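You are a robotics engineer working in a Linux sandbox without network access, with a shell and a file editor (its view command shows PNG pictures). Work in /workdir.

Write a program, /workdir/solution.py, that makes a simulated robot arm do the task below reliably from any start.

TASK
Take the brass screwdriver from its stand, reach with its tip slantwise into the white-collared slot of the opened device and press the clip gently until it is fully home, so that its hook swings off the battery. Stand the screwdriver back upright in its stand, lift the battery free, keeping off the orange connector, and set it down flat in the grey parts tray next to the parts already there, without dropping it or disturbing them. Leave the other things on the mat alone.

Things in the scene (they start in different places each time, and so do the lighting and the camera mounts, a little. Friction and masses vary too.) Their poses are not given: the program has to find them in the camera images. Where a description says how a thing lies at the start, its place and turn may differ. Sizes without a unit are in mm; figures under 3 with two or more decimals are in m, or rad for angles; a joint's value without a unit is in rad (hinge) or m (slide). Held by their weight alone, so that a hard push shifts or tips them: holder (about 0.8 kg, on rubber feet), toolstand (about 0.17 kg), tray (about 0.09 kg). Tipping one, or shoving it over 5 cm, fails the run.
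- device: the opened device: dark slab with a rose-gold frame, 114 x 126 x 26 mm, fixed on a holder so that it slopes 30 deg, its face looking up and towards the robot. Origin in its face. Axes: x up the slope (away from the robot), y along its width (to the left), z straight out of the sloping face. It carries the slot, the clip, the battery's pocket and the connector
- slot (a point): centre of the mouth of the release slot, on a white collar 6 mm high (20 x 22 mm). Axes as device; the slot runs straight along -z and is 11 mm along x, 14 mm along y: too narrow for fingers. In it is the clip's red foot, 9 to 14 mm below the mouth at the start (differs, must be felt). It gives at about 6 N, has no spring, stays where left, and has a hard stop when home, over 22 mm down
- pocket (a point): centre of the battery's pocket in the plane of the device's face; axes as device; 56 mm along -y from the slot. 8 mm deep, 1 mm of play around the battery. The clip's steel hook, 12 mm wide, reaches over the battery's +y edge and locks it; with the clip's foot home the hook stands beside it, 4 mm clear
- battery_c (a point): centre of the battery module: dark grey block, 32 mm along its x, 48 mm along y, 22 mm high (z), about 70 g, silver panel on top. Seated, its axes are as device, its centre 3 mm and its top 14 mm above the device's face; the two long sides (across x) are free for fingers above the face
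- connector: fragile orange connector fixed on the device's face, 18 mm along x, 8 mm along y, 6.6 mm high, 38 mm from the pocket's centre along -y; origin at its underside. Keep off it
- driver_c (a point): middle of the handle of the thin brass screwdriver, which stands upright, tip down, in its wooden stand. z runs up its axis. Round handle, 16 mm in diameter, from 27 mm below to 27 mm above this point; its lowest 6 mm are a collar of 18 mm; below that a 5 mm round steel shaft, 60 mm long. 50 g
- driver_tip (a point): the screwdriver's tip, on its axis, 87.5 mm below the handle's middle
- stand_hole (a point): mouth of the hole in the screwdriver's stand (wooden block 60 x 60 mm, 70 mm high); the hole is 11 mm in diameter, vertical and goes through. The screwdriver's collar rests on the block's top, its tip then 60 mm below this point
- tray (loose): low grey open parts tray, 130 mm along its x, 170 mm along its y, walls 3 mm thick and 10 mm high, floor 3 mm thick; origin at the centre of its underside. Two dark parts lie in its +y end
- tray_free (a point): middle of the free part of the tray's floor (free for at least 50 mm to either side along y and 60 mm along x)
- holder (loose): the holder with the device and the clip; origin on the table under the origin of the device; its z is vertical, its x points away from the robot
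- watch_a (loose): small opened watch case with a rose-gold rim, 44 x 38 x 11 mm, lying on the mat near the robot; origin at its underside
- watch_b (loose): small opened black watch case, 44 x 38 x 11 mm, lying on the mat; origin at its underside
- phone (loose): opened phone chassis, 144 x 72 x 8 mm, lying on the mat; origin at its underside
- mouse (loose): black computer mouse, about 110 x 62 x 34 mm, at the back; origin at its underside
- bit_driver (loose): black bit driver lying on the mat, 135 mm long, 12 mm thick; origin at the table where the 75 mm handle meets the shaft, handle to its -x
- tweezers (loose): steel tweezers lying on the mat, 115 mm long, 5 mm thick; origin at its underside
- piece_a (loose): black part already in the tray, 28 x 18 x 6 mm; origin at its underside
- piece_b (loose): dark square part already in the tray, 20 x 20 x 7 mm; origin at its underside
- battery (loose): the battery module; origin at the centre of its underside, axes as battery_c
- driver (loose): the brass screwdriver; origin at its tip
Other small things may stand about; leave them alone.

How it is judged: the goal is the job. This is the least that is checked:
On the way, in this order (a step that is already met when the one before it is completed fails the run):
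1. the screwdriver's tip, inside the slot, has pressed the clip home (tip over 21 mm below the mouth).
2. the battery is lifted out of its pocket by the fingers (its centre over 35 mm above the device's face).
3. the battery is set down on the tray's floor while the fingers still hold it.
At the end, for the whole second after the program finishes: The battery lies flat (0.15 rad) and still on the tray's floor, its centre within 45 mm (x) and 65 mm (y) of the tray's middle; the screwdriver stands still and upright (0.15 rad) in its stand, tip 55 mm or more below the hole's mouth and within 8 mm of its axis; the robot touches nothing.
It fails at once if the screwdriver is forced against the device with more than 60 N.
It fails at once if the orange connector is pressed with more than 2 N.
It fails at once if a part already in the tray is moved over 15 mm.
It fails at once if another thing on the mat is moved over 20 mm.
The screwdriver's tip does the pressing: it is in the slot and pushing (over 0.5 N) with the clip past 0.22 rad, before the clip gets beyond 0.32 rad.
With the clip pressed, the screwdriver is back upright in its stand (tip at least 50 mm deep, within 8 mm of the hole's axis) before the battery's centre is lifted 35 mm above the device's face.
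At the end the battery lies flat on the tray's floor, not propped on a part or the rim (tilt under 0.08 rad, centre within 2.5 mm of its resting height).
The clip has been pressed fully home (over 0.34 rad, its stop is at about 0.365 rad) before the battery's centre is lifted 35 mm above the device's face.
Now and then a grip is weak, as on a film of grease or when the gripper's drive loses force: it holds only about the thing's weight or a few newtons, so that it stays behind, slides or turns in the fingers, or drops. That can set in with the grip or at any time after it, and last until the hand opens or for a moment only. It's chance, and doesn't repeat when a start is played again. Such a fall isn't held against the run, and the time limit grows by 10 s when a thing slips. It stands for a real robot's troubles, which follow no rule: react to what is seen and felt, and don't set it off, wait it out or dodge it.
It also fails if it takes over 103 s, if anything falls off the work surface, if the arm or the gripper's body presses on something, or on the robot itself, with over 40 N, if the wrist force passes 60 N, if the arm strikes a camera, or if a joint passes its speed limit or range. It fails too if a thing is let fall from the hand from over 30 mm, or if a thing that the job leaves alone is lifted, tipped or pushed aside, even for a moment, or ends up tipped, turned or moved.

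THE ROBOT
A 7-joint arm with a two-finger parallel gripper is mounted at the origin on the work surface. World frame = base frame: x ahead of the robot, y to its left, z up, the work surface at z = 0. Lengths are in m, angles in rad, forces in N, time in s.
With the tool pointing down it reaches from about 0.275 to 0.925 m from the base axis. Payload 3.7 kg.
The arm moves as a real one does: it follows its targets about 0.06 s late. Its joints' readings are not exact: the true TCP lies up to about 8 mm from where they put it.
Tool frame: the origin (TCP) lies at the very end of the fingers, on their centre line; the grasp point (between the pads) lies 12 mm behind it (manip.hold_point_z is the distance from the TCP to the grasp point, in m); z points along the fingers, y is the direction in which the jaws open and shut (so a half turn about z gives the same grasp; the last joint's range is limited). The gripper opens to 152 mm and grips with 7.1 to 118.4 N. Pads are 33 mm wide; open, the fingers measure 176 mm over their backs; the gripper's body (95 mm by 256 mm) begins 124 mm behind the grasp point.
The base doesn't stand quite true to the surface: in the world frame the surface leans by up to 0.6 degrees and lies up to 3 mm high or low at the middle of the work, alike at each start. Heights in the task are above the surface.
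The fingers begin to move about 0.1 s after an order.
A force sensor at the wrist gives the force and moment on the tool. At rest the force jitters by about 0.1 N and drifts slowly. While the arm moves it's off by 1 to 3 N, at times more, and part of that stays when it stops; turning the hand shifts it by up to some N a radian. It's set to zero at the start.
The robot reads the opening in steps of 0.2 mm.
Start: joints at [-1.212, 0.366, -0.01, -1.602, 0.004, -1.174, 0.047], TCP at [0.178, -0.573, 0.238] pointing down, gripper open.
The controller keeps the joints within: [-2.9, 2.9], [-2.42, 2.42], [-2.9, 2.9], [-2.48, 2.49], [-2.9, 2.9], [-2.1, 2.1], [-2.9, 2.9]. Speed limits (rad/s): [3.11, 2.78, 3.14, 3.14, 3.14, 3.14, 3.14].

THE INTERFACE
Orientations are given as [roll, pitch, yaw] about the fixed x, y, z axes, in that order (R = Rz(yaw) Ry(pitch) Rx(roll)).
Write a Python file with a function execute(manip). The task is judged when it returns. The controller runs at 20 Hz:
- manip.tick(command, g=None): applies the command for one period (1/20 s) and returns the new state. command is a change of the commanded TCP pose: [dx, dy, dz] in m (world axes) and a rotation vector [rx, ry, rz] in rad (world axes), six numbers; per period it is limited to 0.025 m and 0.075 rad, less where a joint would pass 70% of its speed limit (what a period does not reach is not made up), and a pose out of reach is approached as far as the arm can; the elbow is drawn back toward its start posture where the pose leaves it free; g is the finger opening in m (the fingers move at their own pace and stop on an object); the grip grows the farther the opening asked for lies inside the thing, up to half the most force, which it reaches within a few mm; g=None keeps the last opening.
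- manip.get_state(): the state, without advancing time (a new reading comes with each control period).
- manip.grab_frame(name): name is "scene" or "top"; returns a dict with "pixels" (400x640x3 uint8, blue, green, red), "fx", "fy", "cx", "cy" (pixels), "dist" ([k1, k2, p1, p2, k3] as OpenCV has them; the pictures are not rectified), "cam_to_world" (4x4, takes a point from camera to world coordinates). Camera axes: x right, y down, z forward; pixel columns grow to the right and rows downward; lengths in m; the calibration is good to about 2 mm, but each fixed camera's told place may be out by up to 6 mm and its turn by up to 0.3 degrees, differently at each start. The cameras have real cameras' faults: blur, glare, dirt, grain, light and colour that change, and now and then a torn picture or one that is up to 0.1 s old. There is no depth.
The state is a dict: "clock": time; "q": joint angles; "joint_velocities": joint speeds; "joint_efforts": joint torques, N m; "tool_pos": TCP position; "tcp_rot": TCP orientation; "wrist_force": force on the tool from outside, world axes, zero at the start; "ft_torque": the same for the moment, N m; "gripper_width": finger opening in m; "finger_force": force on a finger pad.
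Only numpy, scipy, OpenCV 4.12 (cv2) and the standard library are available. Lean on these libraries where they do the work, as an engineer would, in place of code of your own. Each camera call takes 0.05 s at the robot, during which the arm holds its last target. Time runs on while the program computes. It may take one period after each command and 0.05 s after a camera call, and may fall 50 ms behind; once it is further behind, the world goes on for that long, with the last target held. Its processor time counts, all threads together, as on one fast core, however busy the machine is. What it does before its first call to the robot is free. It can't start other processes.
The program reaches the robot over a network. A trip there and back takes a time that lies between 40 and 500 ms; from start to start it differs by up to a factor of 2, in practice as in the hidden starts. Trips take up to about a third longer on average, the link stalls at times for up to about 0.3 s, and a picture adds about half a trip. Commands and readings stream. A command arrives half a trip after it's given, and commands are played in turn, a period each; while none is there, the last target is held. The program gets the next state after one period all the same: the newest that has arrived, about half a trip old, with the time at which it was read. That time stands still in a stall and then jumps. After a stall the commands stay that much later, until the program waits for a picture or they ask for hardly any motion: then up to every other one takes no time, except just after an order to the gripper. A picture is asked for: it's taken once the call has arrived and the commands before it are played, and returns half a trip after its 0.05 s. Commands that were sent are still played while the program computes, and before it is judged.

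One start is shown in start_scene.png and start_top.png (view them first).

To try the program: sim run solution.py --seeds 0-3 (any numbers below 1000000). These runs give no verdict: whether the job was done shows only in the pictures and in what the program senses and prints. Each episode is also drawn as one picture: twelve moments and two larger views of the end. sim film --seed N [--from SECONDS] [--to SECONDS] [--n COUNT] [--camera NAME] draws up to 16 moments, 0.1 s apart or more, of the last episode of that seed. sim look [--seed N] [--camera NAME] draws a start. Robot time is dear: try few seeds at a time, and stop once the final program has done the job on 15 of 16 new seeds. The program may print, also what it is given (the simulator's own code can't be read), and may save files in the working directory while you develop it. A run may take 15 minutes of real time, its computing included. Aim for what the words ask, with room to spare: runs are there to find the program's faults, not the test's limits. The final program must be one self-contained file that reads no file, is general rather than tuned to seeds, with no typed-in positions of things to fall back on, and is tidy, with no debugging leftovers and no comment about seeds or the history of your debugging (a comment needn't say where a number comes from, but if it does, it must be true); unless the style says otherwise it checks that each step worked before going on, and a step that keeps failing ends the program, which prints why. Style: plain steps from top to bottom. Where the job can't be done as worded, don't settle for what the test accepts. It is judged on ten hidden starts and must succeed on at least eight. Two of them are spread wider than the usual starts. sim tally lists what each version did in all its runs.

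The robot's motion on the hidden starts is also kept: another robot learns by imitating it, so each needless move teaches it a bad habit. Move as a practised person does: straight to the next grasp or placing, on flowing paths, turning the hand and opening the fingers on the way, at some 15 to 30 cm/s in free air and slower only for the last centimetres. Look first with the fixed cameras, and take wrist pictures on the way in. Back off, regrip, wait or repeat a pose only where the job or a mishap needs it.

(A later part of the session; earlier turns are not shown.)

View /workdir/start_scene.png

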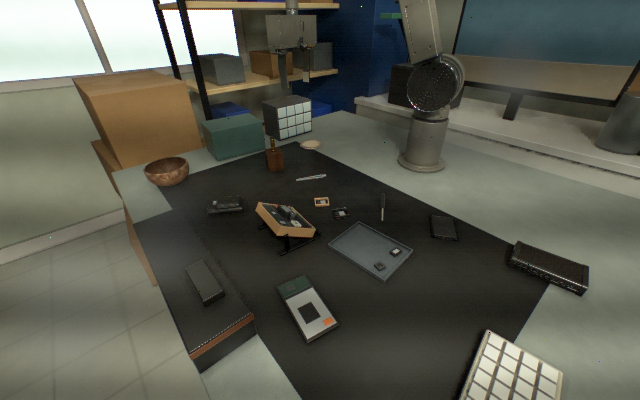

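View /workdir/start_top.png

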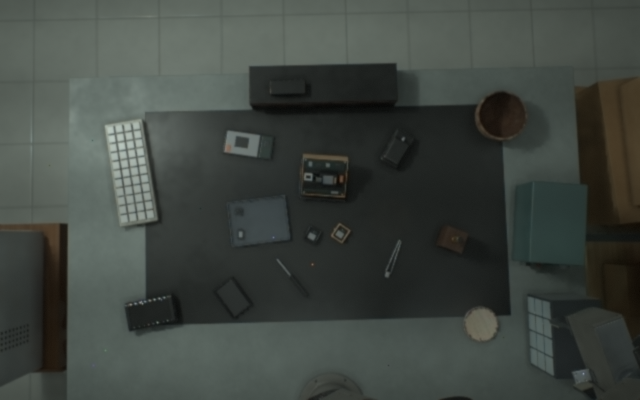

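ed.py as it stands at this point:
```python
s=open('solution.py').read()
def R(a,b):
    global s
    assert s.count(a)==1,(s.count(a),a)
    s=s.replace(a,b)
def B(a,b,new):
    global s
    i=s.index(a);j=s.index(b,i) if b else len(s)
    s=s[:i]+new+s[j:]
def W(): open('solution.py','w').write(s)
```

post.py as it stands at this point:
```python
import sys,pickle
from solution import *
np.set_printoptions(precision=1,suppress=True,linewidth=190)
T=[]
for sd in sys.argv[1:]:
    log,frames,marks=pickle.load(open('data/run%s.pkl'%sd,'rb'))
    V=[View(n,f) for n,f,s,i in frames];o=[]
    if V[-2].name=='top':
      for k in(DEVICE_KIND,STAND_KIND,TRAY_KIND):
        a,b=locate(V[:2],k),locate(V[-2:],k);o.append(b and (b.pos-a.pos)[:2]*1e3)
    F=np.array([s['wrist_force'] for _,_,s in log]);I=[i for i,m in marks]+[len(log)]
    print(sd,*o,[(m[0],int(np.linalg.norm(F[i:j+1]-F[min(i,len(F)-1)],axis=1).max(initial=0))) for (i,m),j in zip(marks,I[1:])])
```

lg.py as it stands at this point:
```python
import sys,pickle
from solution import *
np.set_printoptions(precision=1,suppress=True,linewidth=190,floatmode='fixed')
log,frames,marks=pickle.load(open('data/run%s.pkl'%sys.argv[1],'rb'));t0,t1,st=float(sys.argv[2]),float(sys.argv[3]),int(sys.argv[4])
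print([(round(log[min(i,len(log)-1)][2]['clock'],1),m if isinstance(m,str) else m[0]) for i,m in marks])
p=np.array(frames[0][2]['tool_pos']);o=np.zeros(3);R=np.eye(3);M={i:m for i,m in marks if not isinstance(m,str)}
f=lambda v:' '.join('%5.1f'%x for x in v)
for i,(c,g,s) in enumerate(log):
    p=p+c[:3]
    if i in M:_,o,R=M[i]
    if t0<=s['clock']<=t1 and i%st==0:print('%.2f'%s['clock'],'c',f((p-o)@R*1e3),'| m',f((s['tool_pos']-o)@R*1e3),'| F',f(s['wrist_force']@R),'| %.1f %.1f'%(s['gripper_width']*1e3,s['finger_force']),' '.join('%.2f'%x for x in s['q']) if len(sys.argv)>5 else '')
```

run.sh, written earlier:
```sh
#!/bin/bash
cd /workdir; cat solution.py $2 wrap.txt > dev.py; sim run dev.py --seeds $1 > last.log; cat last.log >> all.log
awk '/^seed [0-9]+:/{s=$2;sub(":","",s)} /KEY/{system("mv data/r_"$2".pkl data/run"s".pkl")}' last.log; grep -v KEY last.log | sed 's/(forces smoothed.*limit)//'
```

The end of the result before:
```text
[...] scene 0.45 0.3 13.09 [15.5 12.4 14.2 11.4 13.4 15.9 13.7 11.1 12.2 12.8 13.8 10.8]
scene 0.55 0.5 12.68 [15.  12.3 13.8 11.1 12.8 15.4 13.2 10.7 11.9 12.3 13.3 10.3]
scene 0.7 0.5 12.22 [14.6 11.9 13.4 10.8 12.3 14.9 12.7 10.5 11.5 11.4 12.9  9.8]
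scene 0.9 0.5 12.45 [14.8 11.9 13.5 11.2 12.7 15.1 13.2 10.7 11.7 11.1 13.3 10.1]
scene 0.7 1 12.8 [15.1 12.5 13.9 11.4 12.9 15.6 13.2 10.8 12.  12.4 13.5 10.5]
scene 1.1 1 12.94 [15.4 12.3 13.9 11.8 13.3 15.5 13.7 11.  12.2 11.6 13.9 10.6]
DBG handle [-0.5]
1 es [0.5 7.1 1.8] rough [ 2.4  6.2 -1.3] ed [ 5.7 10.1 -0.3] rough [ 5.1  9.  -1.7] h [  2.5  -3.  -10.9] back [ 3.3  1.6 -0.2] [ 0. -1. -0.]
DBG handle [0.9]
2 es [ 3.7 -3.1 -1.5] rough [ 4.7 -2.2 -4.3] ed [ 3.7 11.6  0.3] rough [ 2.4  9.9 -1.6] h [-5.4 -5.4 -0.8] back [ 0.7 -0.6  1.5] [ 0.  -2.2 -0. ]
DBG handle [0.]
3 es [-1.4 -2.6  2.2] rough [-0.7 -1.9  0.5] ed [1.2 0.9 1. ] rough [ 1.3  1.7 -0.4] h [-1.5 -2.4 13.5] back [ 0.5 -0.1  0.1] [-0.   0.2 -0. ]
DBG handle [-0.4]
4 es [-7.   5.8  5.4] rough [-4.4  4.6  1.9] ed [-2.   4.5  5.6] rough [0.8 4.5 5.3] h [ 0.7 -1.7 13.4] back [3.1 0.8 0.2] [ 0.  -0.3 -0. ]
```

```bash
cd /workdir; export OPENBLAS_NUM_THREADS=1; python3 - <<'E'
from ed import *
R("150, 156, DARK), box(-31, 31, -127, 127, 156, 266, SHADED, 1),\n                  rod(23, 266,","148, 154, DARK), box(-31, 31, -127, 127, 154, 263, SHADED, 1),\n                  rod(23, 263,")
R("136, 141, SILVER","134, 139, SILVER");R("141, 153, GREEN","139, 151, GREEN");R("14.6, 136)","14.6, 134)")
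B("# How far inside","def hand_rot","\n")
B("    def grasp(","    def release",'''    def grasp(self, opening):
        """Close softly to the opening, and tell whether a thing just wider than that is firmly held."""
        for gap in np.linspace(9 * MM, 0, 7):
            self.step(self.pose, opening + gap)
        self.holding = self.wait(1.3, lambda: self.now.grip > 15 and self.now.width < opening + 4 * MM)
        return self.holding

''')
B("HANDLE_WIDTH, BATTERY_WIDTH","TRIES =",'''# Finger openings. The arm is stiff and its readings come late, so contacts are made with a
# grip that lets the thing slide before the force grows large.
OPEN = 48 * MM
HANDLE_FIRM, HANDLE_PRESSING, HANDLE_LIGHT = 14.4 * MM, 15.25 * MM, 15.65 * MM
BATTERY_FIRM, BATTERY_LIGHT = 30.8 * MM, 31.77 * MM
''')
B("    def take_driver",None,'''    def take_driver(self):
        """Grip the screwdriver in its stand."""
        arm = self.arm
        self.hold = np.array([0, 0, self.lean])
        for _ in range(TRIES):
            arm.move(Leg(self.in_stand(SEATED - 46), FAST, OPEN))
            arm.wait(0.15)
            shots = arm.look("scene")
            self.stand_error, _ = measure_hand(shots, self.empty, self.stand, self.stand_error)
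            print('DBG es', self.stand_error * 1e3); arm.manip.mark(('grasp', self.in_stand(SEATED)[:3], self.upright))
            arm.move(Leg(self.in_stand(SEATED - 32), NEAR), Leg(self.in_stand(SEATED - 5), NEAR),
                     Leg(self.in_stand(SEATED), 0.02), blend=0.4)
            if arm.grasp(HANDLE_FIRM):
                return
            print("No firm hold of the screwdriver; gripping again.")
            arm.release(OPEN)
        raise Failed("the fingers get no firm hold of the screwdriver")

    def aim_at_slot(self, *legs):
        """Bring the tip over the slot and see where it is. False if the screwdriver sits badly."""
        self.arm.move(*legs, Leg(self.in_slot(-19), BRISK))
        self.arm.wait(0.2)
        shots = self.arm.look("top", "scene")
        self.device_error, self.hold = measure_hand(shots, self.empty, self.device, self.device_error, self.hold)
        print('DBG ed', self.device_error * 1e3, 'hold', (self.hold - (0, 0, self.lean)) * 1e3)
        self.arm.wait(PERIOD)
        self.arm.catch_up()
        return np.all(np.abs(self.hold - (0, 0, self.lean)) < (14 * MM, 12 * MM, 0.09))

    def push_into_slot(self, aim):
        """Push along the slot until something hard is met: its depth in mm, or None."""
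        arm, axis = self.arm, self.device.rot[:, 2]
        mouth = self.in_slot(0)[:3]
        pushes, free = [], [arm.now.force @ axis]

        def leg(depth, speed, opening=None):
            return Leg(shifted(self.in_slot(depth), aim), speed, opening)

        def depth():
            return (mouth - arm.now.pos) @ axis / MM

        def stopped():
            push = arm.now.force @ axis - np.median(free[-20:])
            if push < 2.5 or depth() < -10:
                free.append(arm.now.force @ axis)
                return False
            pushes.append(push)
            giving = np.median(pushes) if len(pushes) > 5 else 7.0
            return push > (5 if depth() < 4 else np.clip(giving + 3.5, 9, 13))

        arm.manip.mark(('press', mouth, self.device.rot))  # DBG
        met = arm.move(leg(-14, 0.05, HANDLE_PRESSING), leg(21, 0.012), leg(33, 0.0045), until=stopped, blend=0.3)
        print('DBG stop', met, round(depth(), 1), 'giving', np.median(pushes + [0]).round(1), len(pushes))
        return depth() if met else None

    def out_of_slot(self):
        axis = self.device.rot[:, 2]
        back = (self.in_slot(-8)[:3] - self.arm.pose[:3]) @ axis
        return Leg(shifted(self.arm.pose, max(back, MM) * axis), NEAR, HANDLE_FIRM)

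    def press_clip(self):
        """Press the clip to its stop: the depth in mm, or None if the screwdriver must be gripped afresh."""
        self.device_error = self.stand_error
        sits_well = self.aim_at_slot(Leg(self.in_stand(-50), BRISK), Leg(self.in_slot(-60), FAST))
        # Where the handle lies across the pads tells how far off the hand was that way when it gripped.
        self.stand_error = self.stand_error - self.hold[0] * self.upright @ turn(Y, -self.lean)[:, 0]
        for aim in (0, 0, 0), (0, 0, 0), (4, 0, 0), (-4, 0, 0), (0, 5, 0), (0, -5, 0):
            if not sits_well:
                print("The screwdriver sits badly in the fingers; standing it back to grip it again.")
                return None
            depth = self.push_into_slot(self.device.rot @ aim * MM)
            if depth is not None and depth > HOME_DEPTH:
                return depth
            print("The tip has not reached the clip's stop; aiming again.")
            sits_well = self.aim_at_slot(self.out_of_slot())
        raise Failed("the tip does not get down to the clip's stop")

    def aim_at_hole(self, *legs):
        """Bring the tip over the stand's hole and see where it is: how far it seems to have slid, in mm."""
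        self.arm.move(*legs, Leg(self.in_stand(-17), BRISK))
        self.arm.wait(0.15)
        shots = self.arm.look("scene")
        error, hold = measure_hand(shots, self.empty, self.stand, self.stand_error, self.hold, edge_on=True)
        # Along the line of sight the hand goes back to where it took the screwdriver from.
        ray, ahead = shots[0][0].eye - self.arm.now.pos, self.upright[:, 0]
        error = error - ray * ((error - self.stand_error) @ ahead) / (ray @ ahead)
        slide = (hold[1] - self.hold[1]) / MM
        print('DBG back', (error - self.stand_error) @ self.upright * 1e3, round(slide, 1))
        self.stand_error, self.hold[1] = error, hold[1]
        return slide

    def look_from_the_side(self):
        """Turn the hand over the stand so that the scene camera shows how the screwdriver leans in it."""
        def side_on():
            return self.driver_pose(self.stand.pos + 25 * MM * Z, self.upright @ turn(Z, -1.0), self.stand_error)

        self.arm.move(Leg(shifted(self.arm.pose, max(side_on()[2] - self.arm.pose[2], MM) * Z), NEAR, HANDLE_FIRM),
                      Leg(side_on(), BRISK))
        self.arm.wait(0.2)
        _, self.hold = measure_hand(self.arm.look("scene"), self.empty, self.stand, self.stand_error, self.hold)
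        print('DBG side', (self.hold - (0, 0, self.lean)) * 1e3)

    def lower_into_hole(self, aim):
        """Lower the screwdriver until it touches, and tell whether that was its collar on the stand."""
        arm, mouth = self.arm, self.in_stand(0)[2]

        def leg(depth, speed, opening=None):
            return Leg(shifted(self.in_stand(depth), aim), speed, opening)

        def depth():
            return (mouth - arm.now.pos[2]) / MM

        def touched():
            return depth() > -8 and (arm.now.force - arm.usual_force())[2] > 4.5

        arm.manip.mark(('seat', self.in_stand(0)[:3], self.upright))  # DBG
        arm.move(leg(-13, 0.03, HANDLE_LIGHT), leg(11, 0.02), leg(54, NEAR), leg(67, 0.01), until=touched, blend=0.35)
        print('DBG seat', round(depth(), 1), round(arm.now.grip, 1))
        return depth() > 50

    def return_driver(self):
        """Stand the screwdriver back in its stand: how far it had slid up between the fingers, in mm."""
        slide = self.aim_at_hole(self.out_of_slot(), Leg(self.in_slot(-65), BRISK), Leg(self.in_stand(-50), FAST))
        for attempt, aim in enumerate([(0, 0, 0), (0, 0, 0), (4, 0, 0), (-4, 0, 0), (0, 4, 0), (0, -4, 0)]):
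            if attempt == 1 or attempt == 0 and abs(slide) > 5:
                self.look_from_the_side()
                self.aim_at_hole()
            elif attempt:
                self.aim_at_hole(Leg(shifted(self.arm.pose, 15 * MM * Z), NEAR, HANDLE_FIRM))
            if self.lower_into_hole(self.upright @ aim * MM):
                self.arm.release(OPEN)
                return slide
            print("The tip has missed the stand's hole; aiming again.")
        raise Failed("the screwdriver does not go into its stand")

    def take_battery(self):
        arm = self.arm
        arm.move(Leg(shifted(arm.pose, 75 * MM * Z), FAST), Leg(self.over_pocket(70), FAST),
                 Leg(self.over_pocket(20), BRISK), Leg(self.over_pocket(4), 0.03))
        arm.manip.mark(('batt', self.over_pocket(0)[:3], self.device.rot))  # DBG
        if not arm.grasp(BATTERY_FIRM):
            raise Failed("no battery")
        print('DBG batt', (arm.now.pos - arm.pose[:3]) @ self.device.rot * 1e3, (arm.now.force - arm.usual_force()) @ self.device.rot)

    def lay_battery(self):
        arm = self.arm

        def height():
            return (arm.now.pos[2] - self.over_tray(0)[2]) / MM

        def touched():
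            return height() < 22 and (arm.now.force - arm.usual_force())[2] > 4

        # The hand has given way to the battery as it closed: lift from where it is now.
        clear = shifted(self.over_pocket(16), arm.now.pos - arm.pose[:3])
        arm.move(Leg(clear, 0.05), Leg(self.over_pocket(75), BRISK), Leg(self.over_tray(105), FAST),
                 Leg(self.over_tray(30), BRISK), Leg(self.over_tray(19), 0.03, BATTERY_LIGHT),
                 Leg(self.over_tray(4), 0.009), until=touched)
        print('DBG floor', round(height(), 1), round(arm.now.grip, 1), arm.now.clock)
        arm.release(OPEN)
        arm.move(Leg(self.over_tray(90), BRISK))


def execute(manip):
    job = Job(manip)
    try:
        job.survey()
        for _ in range(TRIES):
            job.take_driver()
            depth = job.press_clip()
            slide = job.return_driver()
            if depth is not None and depth - max(slide - 3, 0) > HOME_DEPTH:
                break
        job.take_battery()
        job.lay_battery()
    except Failed as reason:
        print("Stopped:", reason)
    except Slipped:
        print("SLIPPED", job.arm.now.clock)
    job.arm.move(Leg(shifted(job.arm.pose, 0.1 * Z), FAST), Leg(job.aside, FAST)); job.arm.look('top', 'scene')  # DBG
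''')
R("TRIES = 4\n","TRIES = 4\nHOME_DEPTH = 20                           # mm: a hard stop found deeper than this is the clip's\n")
W()
E
./run.sh 4-11 | grep -v "drawn\|printed"; python3 post.py 4 5 6 7 8 9 10 11
```

```text
seed 4: ran (42.28 s, 3.67 s of it while the program computed)
  peaks : {'wrist_N': 18.69, 'joint_speed': 0.43}
    DBG [0.638 0.074 0.057] (1, 0)
    DBG es [-9.734  1.978  4.344]
    DBG ed [-3.138  5.24   2.868] hold [-2.97   1.924  5.898]
    DBG stop True 25.6 giving 5.9 40
    DBG back [-0.     0.918  1.404] -1.7
    DBG seat 59.4 5.5
    DBG batt [ 0.537 -0.314  0.102] [-0.184  0.455  4.549]
    DBG floor 16.6 7.8 34.9083
seed 5: ran (41.88 s, 2.75 s of it while the program computed)
  peaks : {'wrist_N': 24.17, 'joint_speed': 0.46}
    DBG [0.633 0.085 0.057] (1, 0)
    DBG es [ 1.125 -3.607  2.054]
    DBG ed [1.109 5.768 4.192] hold [-5.127 -0.407 15.01 ]
    DBG stop True 26.1 giving 6.0 42
    DBG back [ 0.    -1.148  0.402] -0.2
    DBG seat 60.6 5.9
    DBG batt [ 0.194 -0.071  0.116] [-2.334  0.857  3.744]
    DBG floor 13.4 8.6 33.9083
seed 6: ran (39.74 s, 2.67 s of it while the program computed)
  peaks : {'wrist_N': 20.93, 'joint_speed': 0.44}
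    DBG [0.655 0.054 0.057] (1, 0)
    DBG es [ 1.624 -5.579  2.839]
    DBG ed [1.385 4.248 5.486] hold [-5.117  1.055 12.117]
    DBG stop True 23.9 giving 6.3 34
    DBG back [ 0.    -0.149  3.308] -4.1
    DBG seat 60.2 5.6
    DBG batt [ 1.832 -0.086  0.28 ] [0.615 0.552 2.525]
    DBG floor 15.0 8.5 31.85
seed 7: ran (44.54 s, 5.01 s of it while the program computed)
  peaks : {'wrist_N': 28.02, 'joint_speed': 0.34}
    DBG [ 0.633 -0.039  0.057] (1, 0)
    DBG es [-7.19   2.774  1.833]
    DBG ed [-1.748  4.924  4.457] hold [-2.155 -2.827 10.542]
    DBG stop True 26.2 giving 5.9 38
    DBG back [-0.     0.702  1.435] 0.9
    DBG seat 61.6 5.5
    DBG batt [-0.798 -0.646 -1.043] [ 1.282  1.213 19.047]
    DBG floor 14.7 9.4 36.85
seed 8: ran (55.29 s, 3.17 s of it while the program computed)
  peaks : {'wrist_N': 22.91, 'joint_speed': 0.43}
    DBG [ 0.636 -0.073  0.057] (1, 0)
    DBG es [ 3.582 -4.836  2.438]
    DBG ed [3.611 2.339 3.202] hold [-2.606  1.912  1.549]
    DBG stop True 26.8 giving 6.2 41
    DBG back [ 0.     1.159 -0.295] -0.8
    DBG seat -1.5 5.6
    The tip has missed the stand's hole; aiming again.
    DBG side [ -5.225  -2.711 -14.195]
    DBG back [-0.     1.123 -1.621] 2.3
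    DBG seat 1.5 5.5
    The tip has missed the stand's hole; aiming again.
    DBG back [0.    0.533 0.96 ] 5.3
    DBG seat 0.1 5.7
    The tip has missed the stand's hole; aiming again.
    DBG back [ 0.    -1.012  0.167] 5.3
    DBG seat 0.0 5.8
    The tip has missed the stand's hole; aiming again.
    DBG back [0.    1.037 0.331] 5.6
    DBG seat 59.2 5.6
    DBG batt [ 1.523 -1.003  0.533] [-2.586  0.454 -0.243]
    DBG floor 16.1 7.4 47.6583
seed 9: ran (41.62 s, 2.08 s of it while the program computed)
  peaks : {'wrist_N': 16.31, 'joint_speed': 0.41}
    DBG [0.63  0.02  0.057] (1, 0)
    DBG es [ 1.438 -0.144  0.07 ]
    DBG ed [3.194 9.001 3.572] hold [-6.281 -1.257 10.555]
    DBG stop True 26.5 giving 6.1 41
    DBG back [0.    0.069 0.943] -0.9
    DBG seat 59.4 5.6
    DBG batt [ 0.535 -0.583  0.639] [-1.564 -0.132  0.012]
    DBG floor 14.1 7.3 33.0083
seed 10: ran (41.81 s, 4.01 s of it while the program computed)
  peaks : {'wrist_N': 47.4, 'joint_speed': 0.4}
    DBG [ 0.63  -0.039  0.057] (1, 0)
    DBG es [-5.563  1.301  0.114]
    DBG ed [1.144 6.59  1.496] hold [-5.811 -1.952 24.722]
    DBG stop True 26.3 giving 5.9 39
    DBG back [0.    0.443 4.622] -2.2
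    DBG seat 60.4 5.6
    DBG batt [-0.634 -0.521 -0.679] [0.12  0.463 7.474]
    DBG floor 13.2 7.7 34.2167
seed 11: ran (44.54 s, 4.5 s of it while the program computed)
  peaks : {'wrist_N': 38.26, 'joint_speed': 0.44}
    DBG [0.525 0.039 0.057] (-1, 0)
    DBG es [-9.018  1.026  3.856]
    DBG ed [-3.232  2.829  3.109] hold [-2.024  0.401  1.766]
    DBG stop True 26.7 giving 6.1 44
    DBG back [-0.     1.535  1.5  ] -0.8
    DBG seat 59.8 5.6
    DBG batt [-1.338 -2.187  0.194] [4.47  1.005 2.684]
    DBG floor 14.6 8.1 37.9333
8 run
4 [-0.6 -3.2] [1.6 1.3] [0.4 0.1] [('grasp', 4), ('press', 18), ('seat', 11), ('batt', 18)]
5 [ 0.2 -0.1] [ 1.2 -0.2] [-0.3 -0.7] [('grasp', 6), ('press', 23), ('seat', 16), ('batt', 24)]
6 [ 0.  -0.7] [ 0.9 -0.2] [ 0.8 -0.4] [('grasp', 3), ('press', 17), ('seat', 12), ('batt', 20)]
7 [ 2.  -1.2] [1.6 1.1] [ 0.2 -0. ] [('grasp', 4), ('press', 13), ('seat', 10), ('batt', 27)]
8 [2.9 0.2] [-2.8 -0.5] [-0.1 -0.1] [('grasp', 4), ('press', 23), ('seat', 6), ('seat', 13), ('seat', 15), ('seat', 16), ('seat', 13), ('batt', 16)]
9 [3.8 0.4] [ 0.4 -0.3] [ 0.5 -1.2] [('grasp', 4), ('press', 17), ('seat', 11), ('batt', 17)]
10 [ 0.6 -1. ] [1.1 0.3] [-0.1 -0.1] [('grasp', 8), ('press', 19), ('seat', 12), ('batt', 51)]
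11 [-2.7 -0.4] [1.2 0.8] [-0.1 -1.2] [('grasp', 6), ('press', 20), ('seat', 12), ('batt', 40)]
```

```bash
cd /workdir; export OPENBLAS_NUM_THREADS=1; python3 lg.py 10 29.3 31.5 2 q; python3 lg.py 11 31 33.6 3; python3 lg.py 8 5.6 8.4 3;python3 lg.py 8 20.5 23 3; python3 ov.py 8 10 11 7 >/dev/null
```

View /workdir/z.png

```text
[(7.7, 'grasp'), (14.2, 'press'), (23.1, 'seat'), (29.3, 'batt')]
29.33 c  -0.0  -0.0   4.0 | m   0.4  -0.6  12.8 | F   1.2  -0.6  -0.6 | 48.0 0.0 0.29 0.49 -0.31 -2.23 -0.24 0.07 -1.07
29.46 c  -0.0  -0.0   4.0 | m   0.8  -0.3   9.2 | F   2.0  -0.4  -1.1 | 48.0 0.0 0.28 0.49 -0.31 -2.23 -0.22 0.07 -1.09
29.58 c  -0.0  -0.0   4.0 | m   0.5  -0.4   6.1 | F   1.7  -1.1  -1.0 | 48.0 0.0 0.28 0.50 -0.30 -2.23 -0.20 0.07 -1.11
29.68 c  -0.0  -0.0   4.0 | m   0.4  -0.4   4.9 | F   1.5  -0.8  -0.9 | 48.0 0.0 0.28 0.50 -0.30 -2.22 -0.18 0.07 -1.13
29.77 c  -0.0  -0.0   4.0 | m   1.0  -0.2   4.5 | F   1.5  -1.1  -0.4 | 48.0 0.0 0.27 0.50 -0.30 -2.22 -0.16 0.07 -1.14
29.87 c  -0.0  -0.0   4.0 | m   1.3  -0.0   4.2 | F   1.8  -0.5  -0.6 | 48.0 0.0 0.27 0.50 -0.29 -2.22 -0.15 0.07 -1.16
29.95 c  -0.0  -0.0   4.0 | m   1.7   0.2   4.0 | F   1.5  -0.4  -0.0 | 41.6 0.0 0.27 0.50 -0.29 -2.22 -0.14 0.07 -1.17
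30.08 c  -0.0  -0.0   4.0 | m   0.7  -0.1   3.6 | F   0.6  -0.5  -0.4 | 35.9 0.2 0.27 0.50 -0.29 -2.22 -0.12 0.07 -1.19
30.18 c  -0.0  -0.0   4.0 | m  -0.3  -0.4   3.4 | F   1.5  -0.2   0.3 | 32.8 1.3 0.27 0.50 -0.29 -2.22 -0.11 0.07 -1.20
30.25 c  -0.0  -0.0   4.0 | m  -0.6  -0.5   3.3 | F   1.1   0.3  11.7 | 31.7 36.2 0.27 0.50 -0.29 -2.22 -0.10 0.07 -1.21
30.32 c  -0.0  -0.0   4.5 | m  -0.6  -0.5   3.2 | F   1.6   1.5  25.9 | 31.7 39.0 0.27 0.50 -0.29 -2.22 -0.09 0.07 -1.22
30.46 c  -0.1  -0.1   6.2 | m  -0.6  -0.5   3.1 | F   1.7   2.8  47.3 | 31.7 39.1 0.27 0.50 -0.28 -2.21 -0.07 0.06 -1.23
30.58 c  -0.3  -0.2  10.2 | m  -0.2  -0.6   2.8 | F   3.0   2.0  42.9 | 31.7 39.1 0.26 0.50 -0.28 -2.21 -0.06 0.06 -1.25
30.66 c  -0.4  -0.3  17.6 | m  -0.2  -0.6   2.8 | F   2.4   2.4  44.3 | 31.7 39.1 0.26 0.50 -0.28 -2.21 -0.05 0.06 -1.26
30.76 c  -0.4  -0.4  28.9 | m  -0.3  -0.5   2.9 | F   2.9   1.7  36.1 | 31.7 39.1 0.26 0.50 -0.28 -2.21 -0.04 0.06 -1.27
30.88 c  -0.3  -0.4  43.1 | m  -0.3  -0.5   3.0 | F   4.0   0.3  14.9 | 31.7 39.0 0.26 0.50 -0.28 -2.21 -0.03 0.06 -1.28
30.93 c   0.4  -1.7  57.0 | m  -1.0  -0.7   3.3 | F   0.8  -0.4  -1.7 | 31.7 38.8 0.26 0.50 -0.28 -2.21 -0.02 0.06 -1.29
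31.08 c   2.4  -7.0  66.1 | m  -1.3  -1.2   7.4 | F   0.7   1.5  -3.4 | 31.7 38.9 0.26 0.49 -0.28 -2.21 -0.01 0.04 -1.30
31.11 c   6.2 -17.8  68.6 | m  -1.0  -1.0   8.9 | F   1.1  -0.7  -3.6 | 31.7 38.9 0.26 0.48 -0.28 -2.21 -0.01 0.04 -1.30
31.28 c  11.9 -33.9  65.8 | m   4.3  -0.5  28.1 | F   1.8  -1.2  -2.0 | 31.7 38.9 0.29 0.44 -0.30 -2.21 0.01 0.01 -1.32
31.35 c  18.9 -53.7  60.6 | m   4.9  -0.6  38.3 | F   3.4   0.3  -1.8 | 31.7 38.9 0.31 0.42 -0.32 -2.21 0.01 -0.01 -1.32
31.41 c  26.8 -76.5  54.5 | m   4.3  -0.9  47.6 | F   1.2   0.1  -0.6 | 31.7 38.9 0.32 0.41 -0.33 -2.21 0.02 -0.03 -1.32
[(8.3, 'grasp'), (15.5, 'press'), (25.4, 'seat'), (32.7, 'batt')]
31.02 c -62.4 -235.8 -23.4 | m -40.0 -154.9 -10.1 | F   0.4  -0.7   1.0 | 48.0 0.0 
31.14 c -68.7 -259.6 -26.9 | m -44.4 -172.6 -12.9 | F   0.2   1.1   1.5 | 48.0 0.0 
31.29 c -74.9 -283.4 -30.5 | m -50.9 -196.5 -16.4 | F   0.7   0.2   1.4 | 48.0 0.0 
31.48 c -79.2 -305.2 -36.1 | m -58.1 -226.0 -18.5 | F  -0.7  -0.5   0.7 | 48.0 0.0 
31.63 c -77.0 -320.1 -48.8 | m -63.3 -250.4 -20.2 | F  -0.7   0.9   1.7 | 48.0 0.0 
31.73 c -69.6 -328.1 -66.2 | m -67.3 -264.7 -22.7 | F  -0.8   1.2   1.2 | 48.0 0.0 
31.92 c -63.7 -332.3 -78.7 | m -75.5 -294.0 -28.5 | F  -1.7  -0.0  -1.7 | 48.0 0.0 
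32.07 c -61.0 -334.2 -84.5 | m -77.7 -313.0 -35.3 | F  -2.1   0.8   0.2 | 48.0 0.0 
32.21 c -59.2 -335.5 -88.4 | m -73.4 -325.7 -48.6 | F  -2.1   0.3   0.6 | 48.0 0.0 
32.37 c -57.8 -336.5 -91.3 | m -65.1 -332.1 -66.5 | F  -0.7   0.1  -0.6 | 48.0 0.0 
32.52 c -57.3 -336.9 -92.5 | m -60.7 -335.4 -76.9 | F  -1.3   0.9  -1.4 | 48.0 0.0 
32.67 c -57.2 -337.0 -92.6 | m -59.2 -335.8 -83.5 | F  -1.8   0.3  -1.2 | 48.0 0.0 
32.82 c   0.0  -0.0   4.0 | m   1.4   0.0   8.6 | F  -1.5  -0.1   0.0 | 48.0 0.0 
32.97 c   0.0  -0.0   4.0 | m   0.4  -0.5   5.4 | F  -1.5   0.1   0.2 | 48.0 0.0 
33.08 c   0.0  -0.0   4.0 | m  -0.1  -1.0   4.7 | F  -1.7  -0.5   0.6 | 48.0 0.0 
33.27 c   0.0  -0.0   4.0 | m  -0.7  -1.5   4.5 | F  -1.3  -0.1   0.1 | 46.4 0.0 
33.42 c   0.0  -0.0   4.0 | m  -1.1  -1.8   4.3 | F  -1.3  -0.1   0.8 | 36.8 0.0 
33.54 c   0.0  -0.0   4.0 | m  -1.5  -2.1   4.2 | F  -1.4   0.0   0.2 | 33.3 0.0 
[(5.1, 'grasp'), (11.7, 'press'), (20.4, 'seat'), (27.1, 'seat'), (30.2, 'seat'), (33.4, 'seat'), (36.6, 'seat'), (43.0, 'batt')]
5.72 c   0.0  -0.0  12.9 | m  -1.0  -8.1  39.7 | F   4.1  -2.3  -0.3 | 48.0 0.0 
5.88 c   0.0  -0.0   5.1 | m  -0.2  -2.9  28.3 | F   4.2  -0.8  -0.1 | 48.0 0.0 
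5.98 c   0.0  -0.0   1.4 | m  -0.2  -1.6  20.1 | F   3.9  -2.8  -0.6 | 48.0 0.0 
6.18 c   0.0  -0.0   0.1 | m  -0.2  -0.7   8.4 | F   4.6  -1.7  -0.1 | 48.0 0.0 
6.33 c   0.0  -0.0  -0.0 | m  -0.4  -0.3   3.0 | F   5.3  -1.7  -0.2 | 48.0 0.0 
6.47 c   0.0  -0.0  -0.0 | m  -0.4   0.1   0.9 | F   4.1  -2.3   0.2 | 48.0 0.0 
6.63 c   0.0  -0.0  -0.0 | m  -0.3   1.7  -0.1 | F   4.1  -1.9  -0.0 | 48.0 0.0 
6.78 c   0.0  -0.0  -0.0 | m  -0.3   3.5  -0.8 | F   4.1  -1.8   0.2 | 35.7 0.0 
6.92 c   0.0  -0.0  -0.0 | m  -0.3   3.2  -0.8 | F   4.2  -1.9   0.0 | 19.7 0.1 
7.06 c   0.0  -0.0  -0.0 | m  -0.3   1.0   0.1 | F   4.3  -1.8  -1.0 | 15.4 28.6 
7.23 c   0.0  -0.0   1.6 | m  -0.3   0.0   0.4 | F   3.8  -1.9  -0.8 | 15.2 35.2 
7.31 c   0.0  -0.0  11.7 | m  -0.3  -0.2   0.5 | F   4.5  -1.9  -0.6 | 15.2 35.2 
7.53 c   0.0  -0.0  32.1 | m  -0.3  -0.9   0.9 | F   4.1  -1.6   0.0 | 15.2 35.2 
7.68 c   0.0  -0.0  56.0 | m  -0.2  -0.6   3.3 | F   3.8  -2.0  -2.1 | 15.2 35.2 
7.84 c   0.3   0.0  79.8 | m  -0.2   1.1  19.4 | F   4.4  -0.1  -1.0 | 15.2 35.3 
7.98 c   7.5   1.0  99.3 | m  -0.3  -0.3  43.7 | F   5.0  -2.1   0.5 | 15.2 35.3 
8.11 c  32.7   4.3 107.3 | m  -0.3  -0.5  64.2 | F   4.6  -0.4   0.1 | 15.2 35.3 
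8.28 c  71.9   9.5 106.6 | m   2.2  -0.6  90.5 | F   3.1  -2.6   0.3 | 15.2 35.3 
[(5.1, 'grasp'), (11.7, 'press'), (20.4, 'seat'), (27.1, 'seat'), (30.2, 'seat'), (33.4, 'seat'), (36.6, 'seat'), (43.0, 'batt')]
20.52 c   0.0   0.3  13.3 | m  -0.4   0.9  16.4 | F   3.8  -1.9  -0.4 | 15.2 35.2 
20.67 c   0.0  -0.0  10.1 | m  -0.4   0.9  16.4 | F   3.8  -1.7  -0.4 | 15.2 35.2 
20.86 c   0.0  -0.0   7.1 | m  -0.3   0.7  16.3 | F   4.1  -1.9  -0.5 | 15.7 5.6 
21.04 c   0.0  -0.0   4.1 | m  -0.4  -0.5  15.2 | F   3.4  -2.2   0.3 | 15.7 5.5 
21.17 c   0.0  -0.0   1.1 | m   0.0  -0.2  11.7 | F   4.0  -2.1  -0.5 | 15.7 5.5 
21.33 c   0.0  -0.0  -1.9 | m  -0.5  -0.1   8.2 | F   4.6  -1.5  -0.1 | 15.7 5.5 
21.49 c   0.0  -0.0  -4.9 | m  -0.7  -0.3   5.3 | F   3.8  -2.1  -0.9 | 15.7 5.5 
21.64 c   0.0  -0.0  -7.9 | m  -0.7  -0.3   2.4 | F   4.1  -1.5  -0.8 | 15.7 5.5 
21.77 c   0.0  -0.0  -8.8 | m  -0.7  -0.5   0.1 | F   4.5  -1.4  -0.1 | 15.7 5.5 
21.93 c   0.0  -0.0  -5.9 | m  -0.7  -0.2  -3.5 | F   4.2  -1.5  -0.1 | 15.7 5.5 
22.09 c   0.0  -0.0   1.7 | m  -0.8  -0.3  -6.6 | F   4.5  -1.6  -0.5 | 15.7 5.5 
22.22 c   0.0  -0.0  11.9 | m  -0.9  -0.1  -8.5 | F   4.0  -1.7  -0.8 | 15.7 5.5 
22.40 c  -0.0  -0.1  20.5 | m  -0.9  -0.1  -8.5 | F   4.3  -1.6  -0.4 | 15.2 35.2 
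22.54 c  -0.2  -0.3  24.4 | m  -0.4   4.8  -6.7 | F   4.7  -0.1  -3.3 | 15.2 35.2 
22.70 c  -0.3  -0.6  25.0 | m  -0.0   2.2   7.2 | F   3.9  -2.4  -1.2 | 15.2 35.2 
22.82 c  -0.5  -1.0  25.0 | m   0.2   0.1  17.8 | F   3.2  -2.1  -0.3 | 15.2 35.2 
22.97 c  -0.7  -1.3  25.0 | m  -1.6  -1.1  24.2 | F   4.7  -2.5  -1.0 | 15.2 35.2
```

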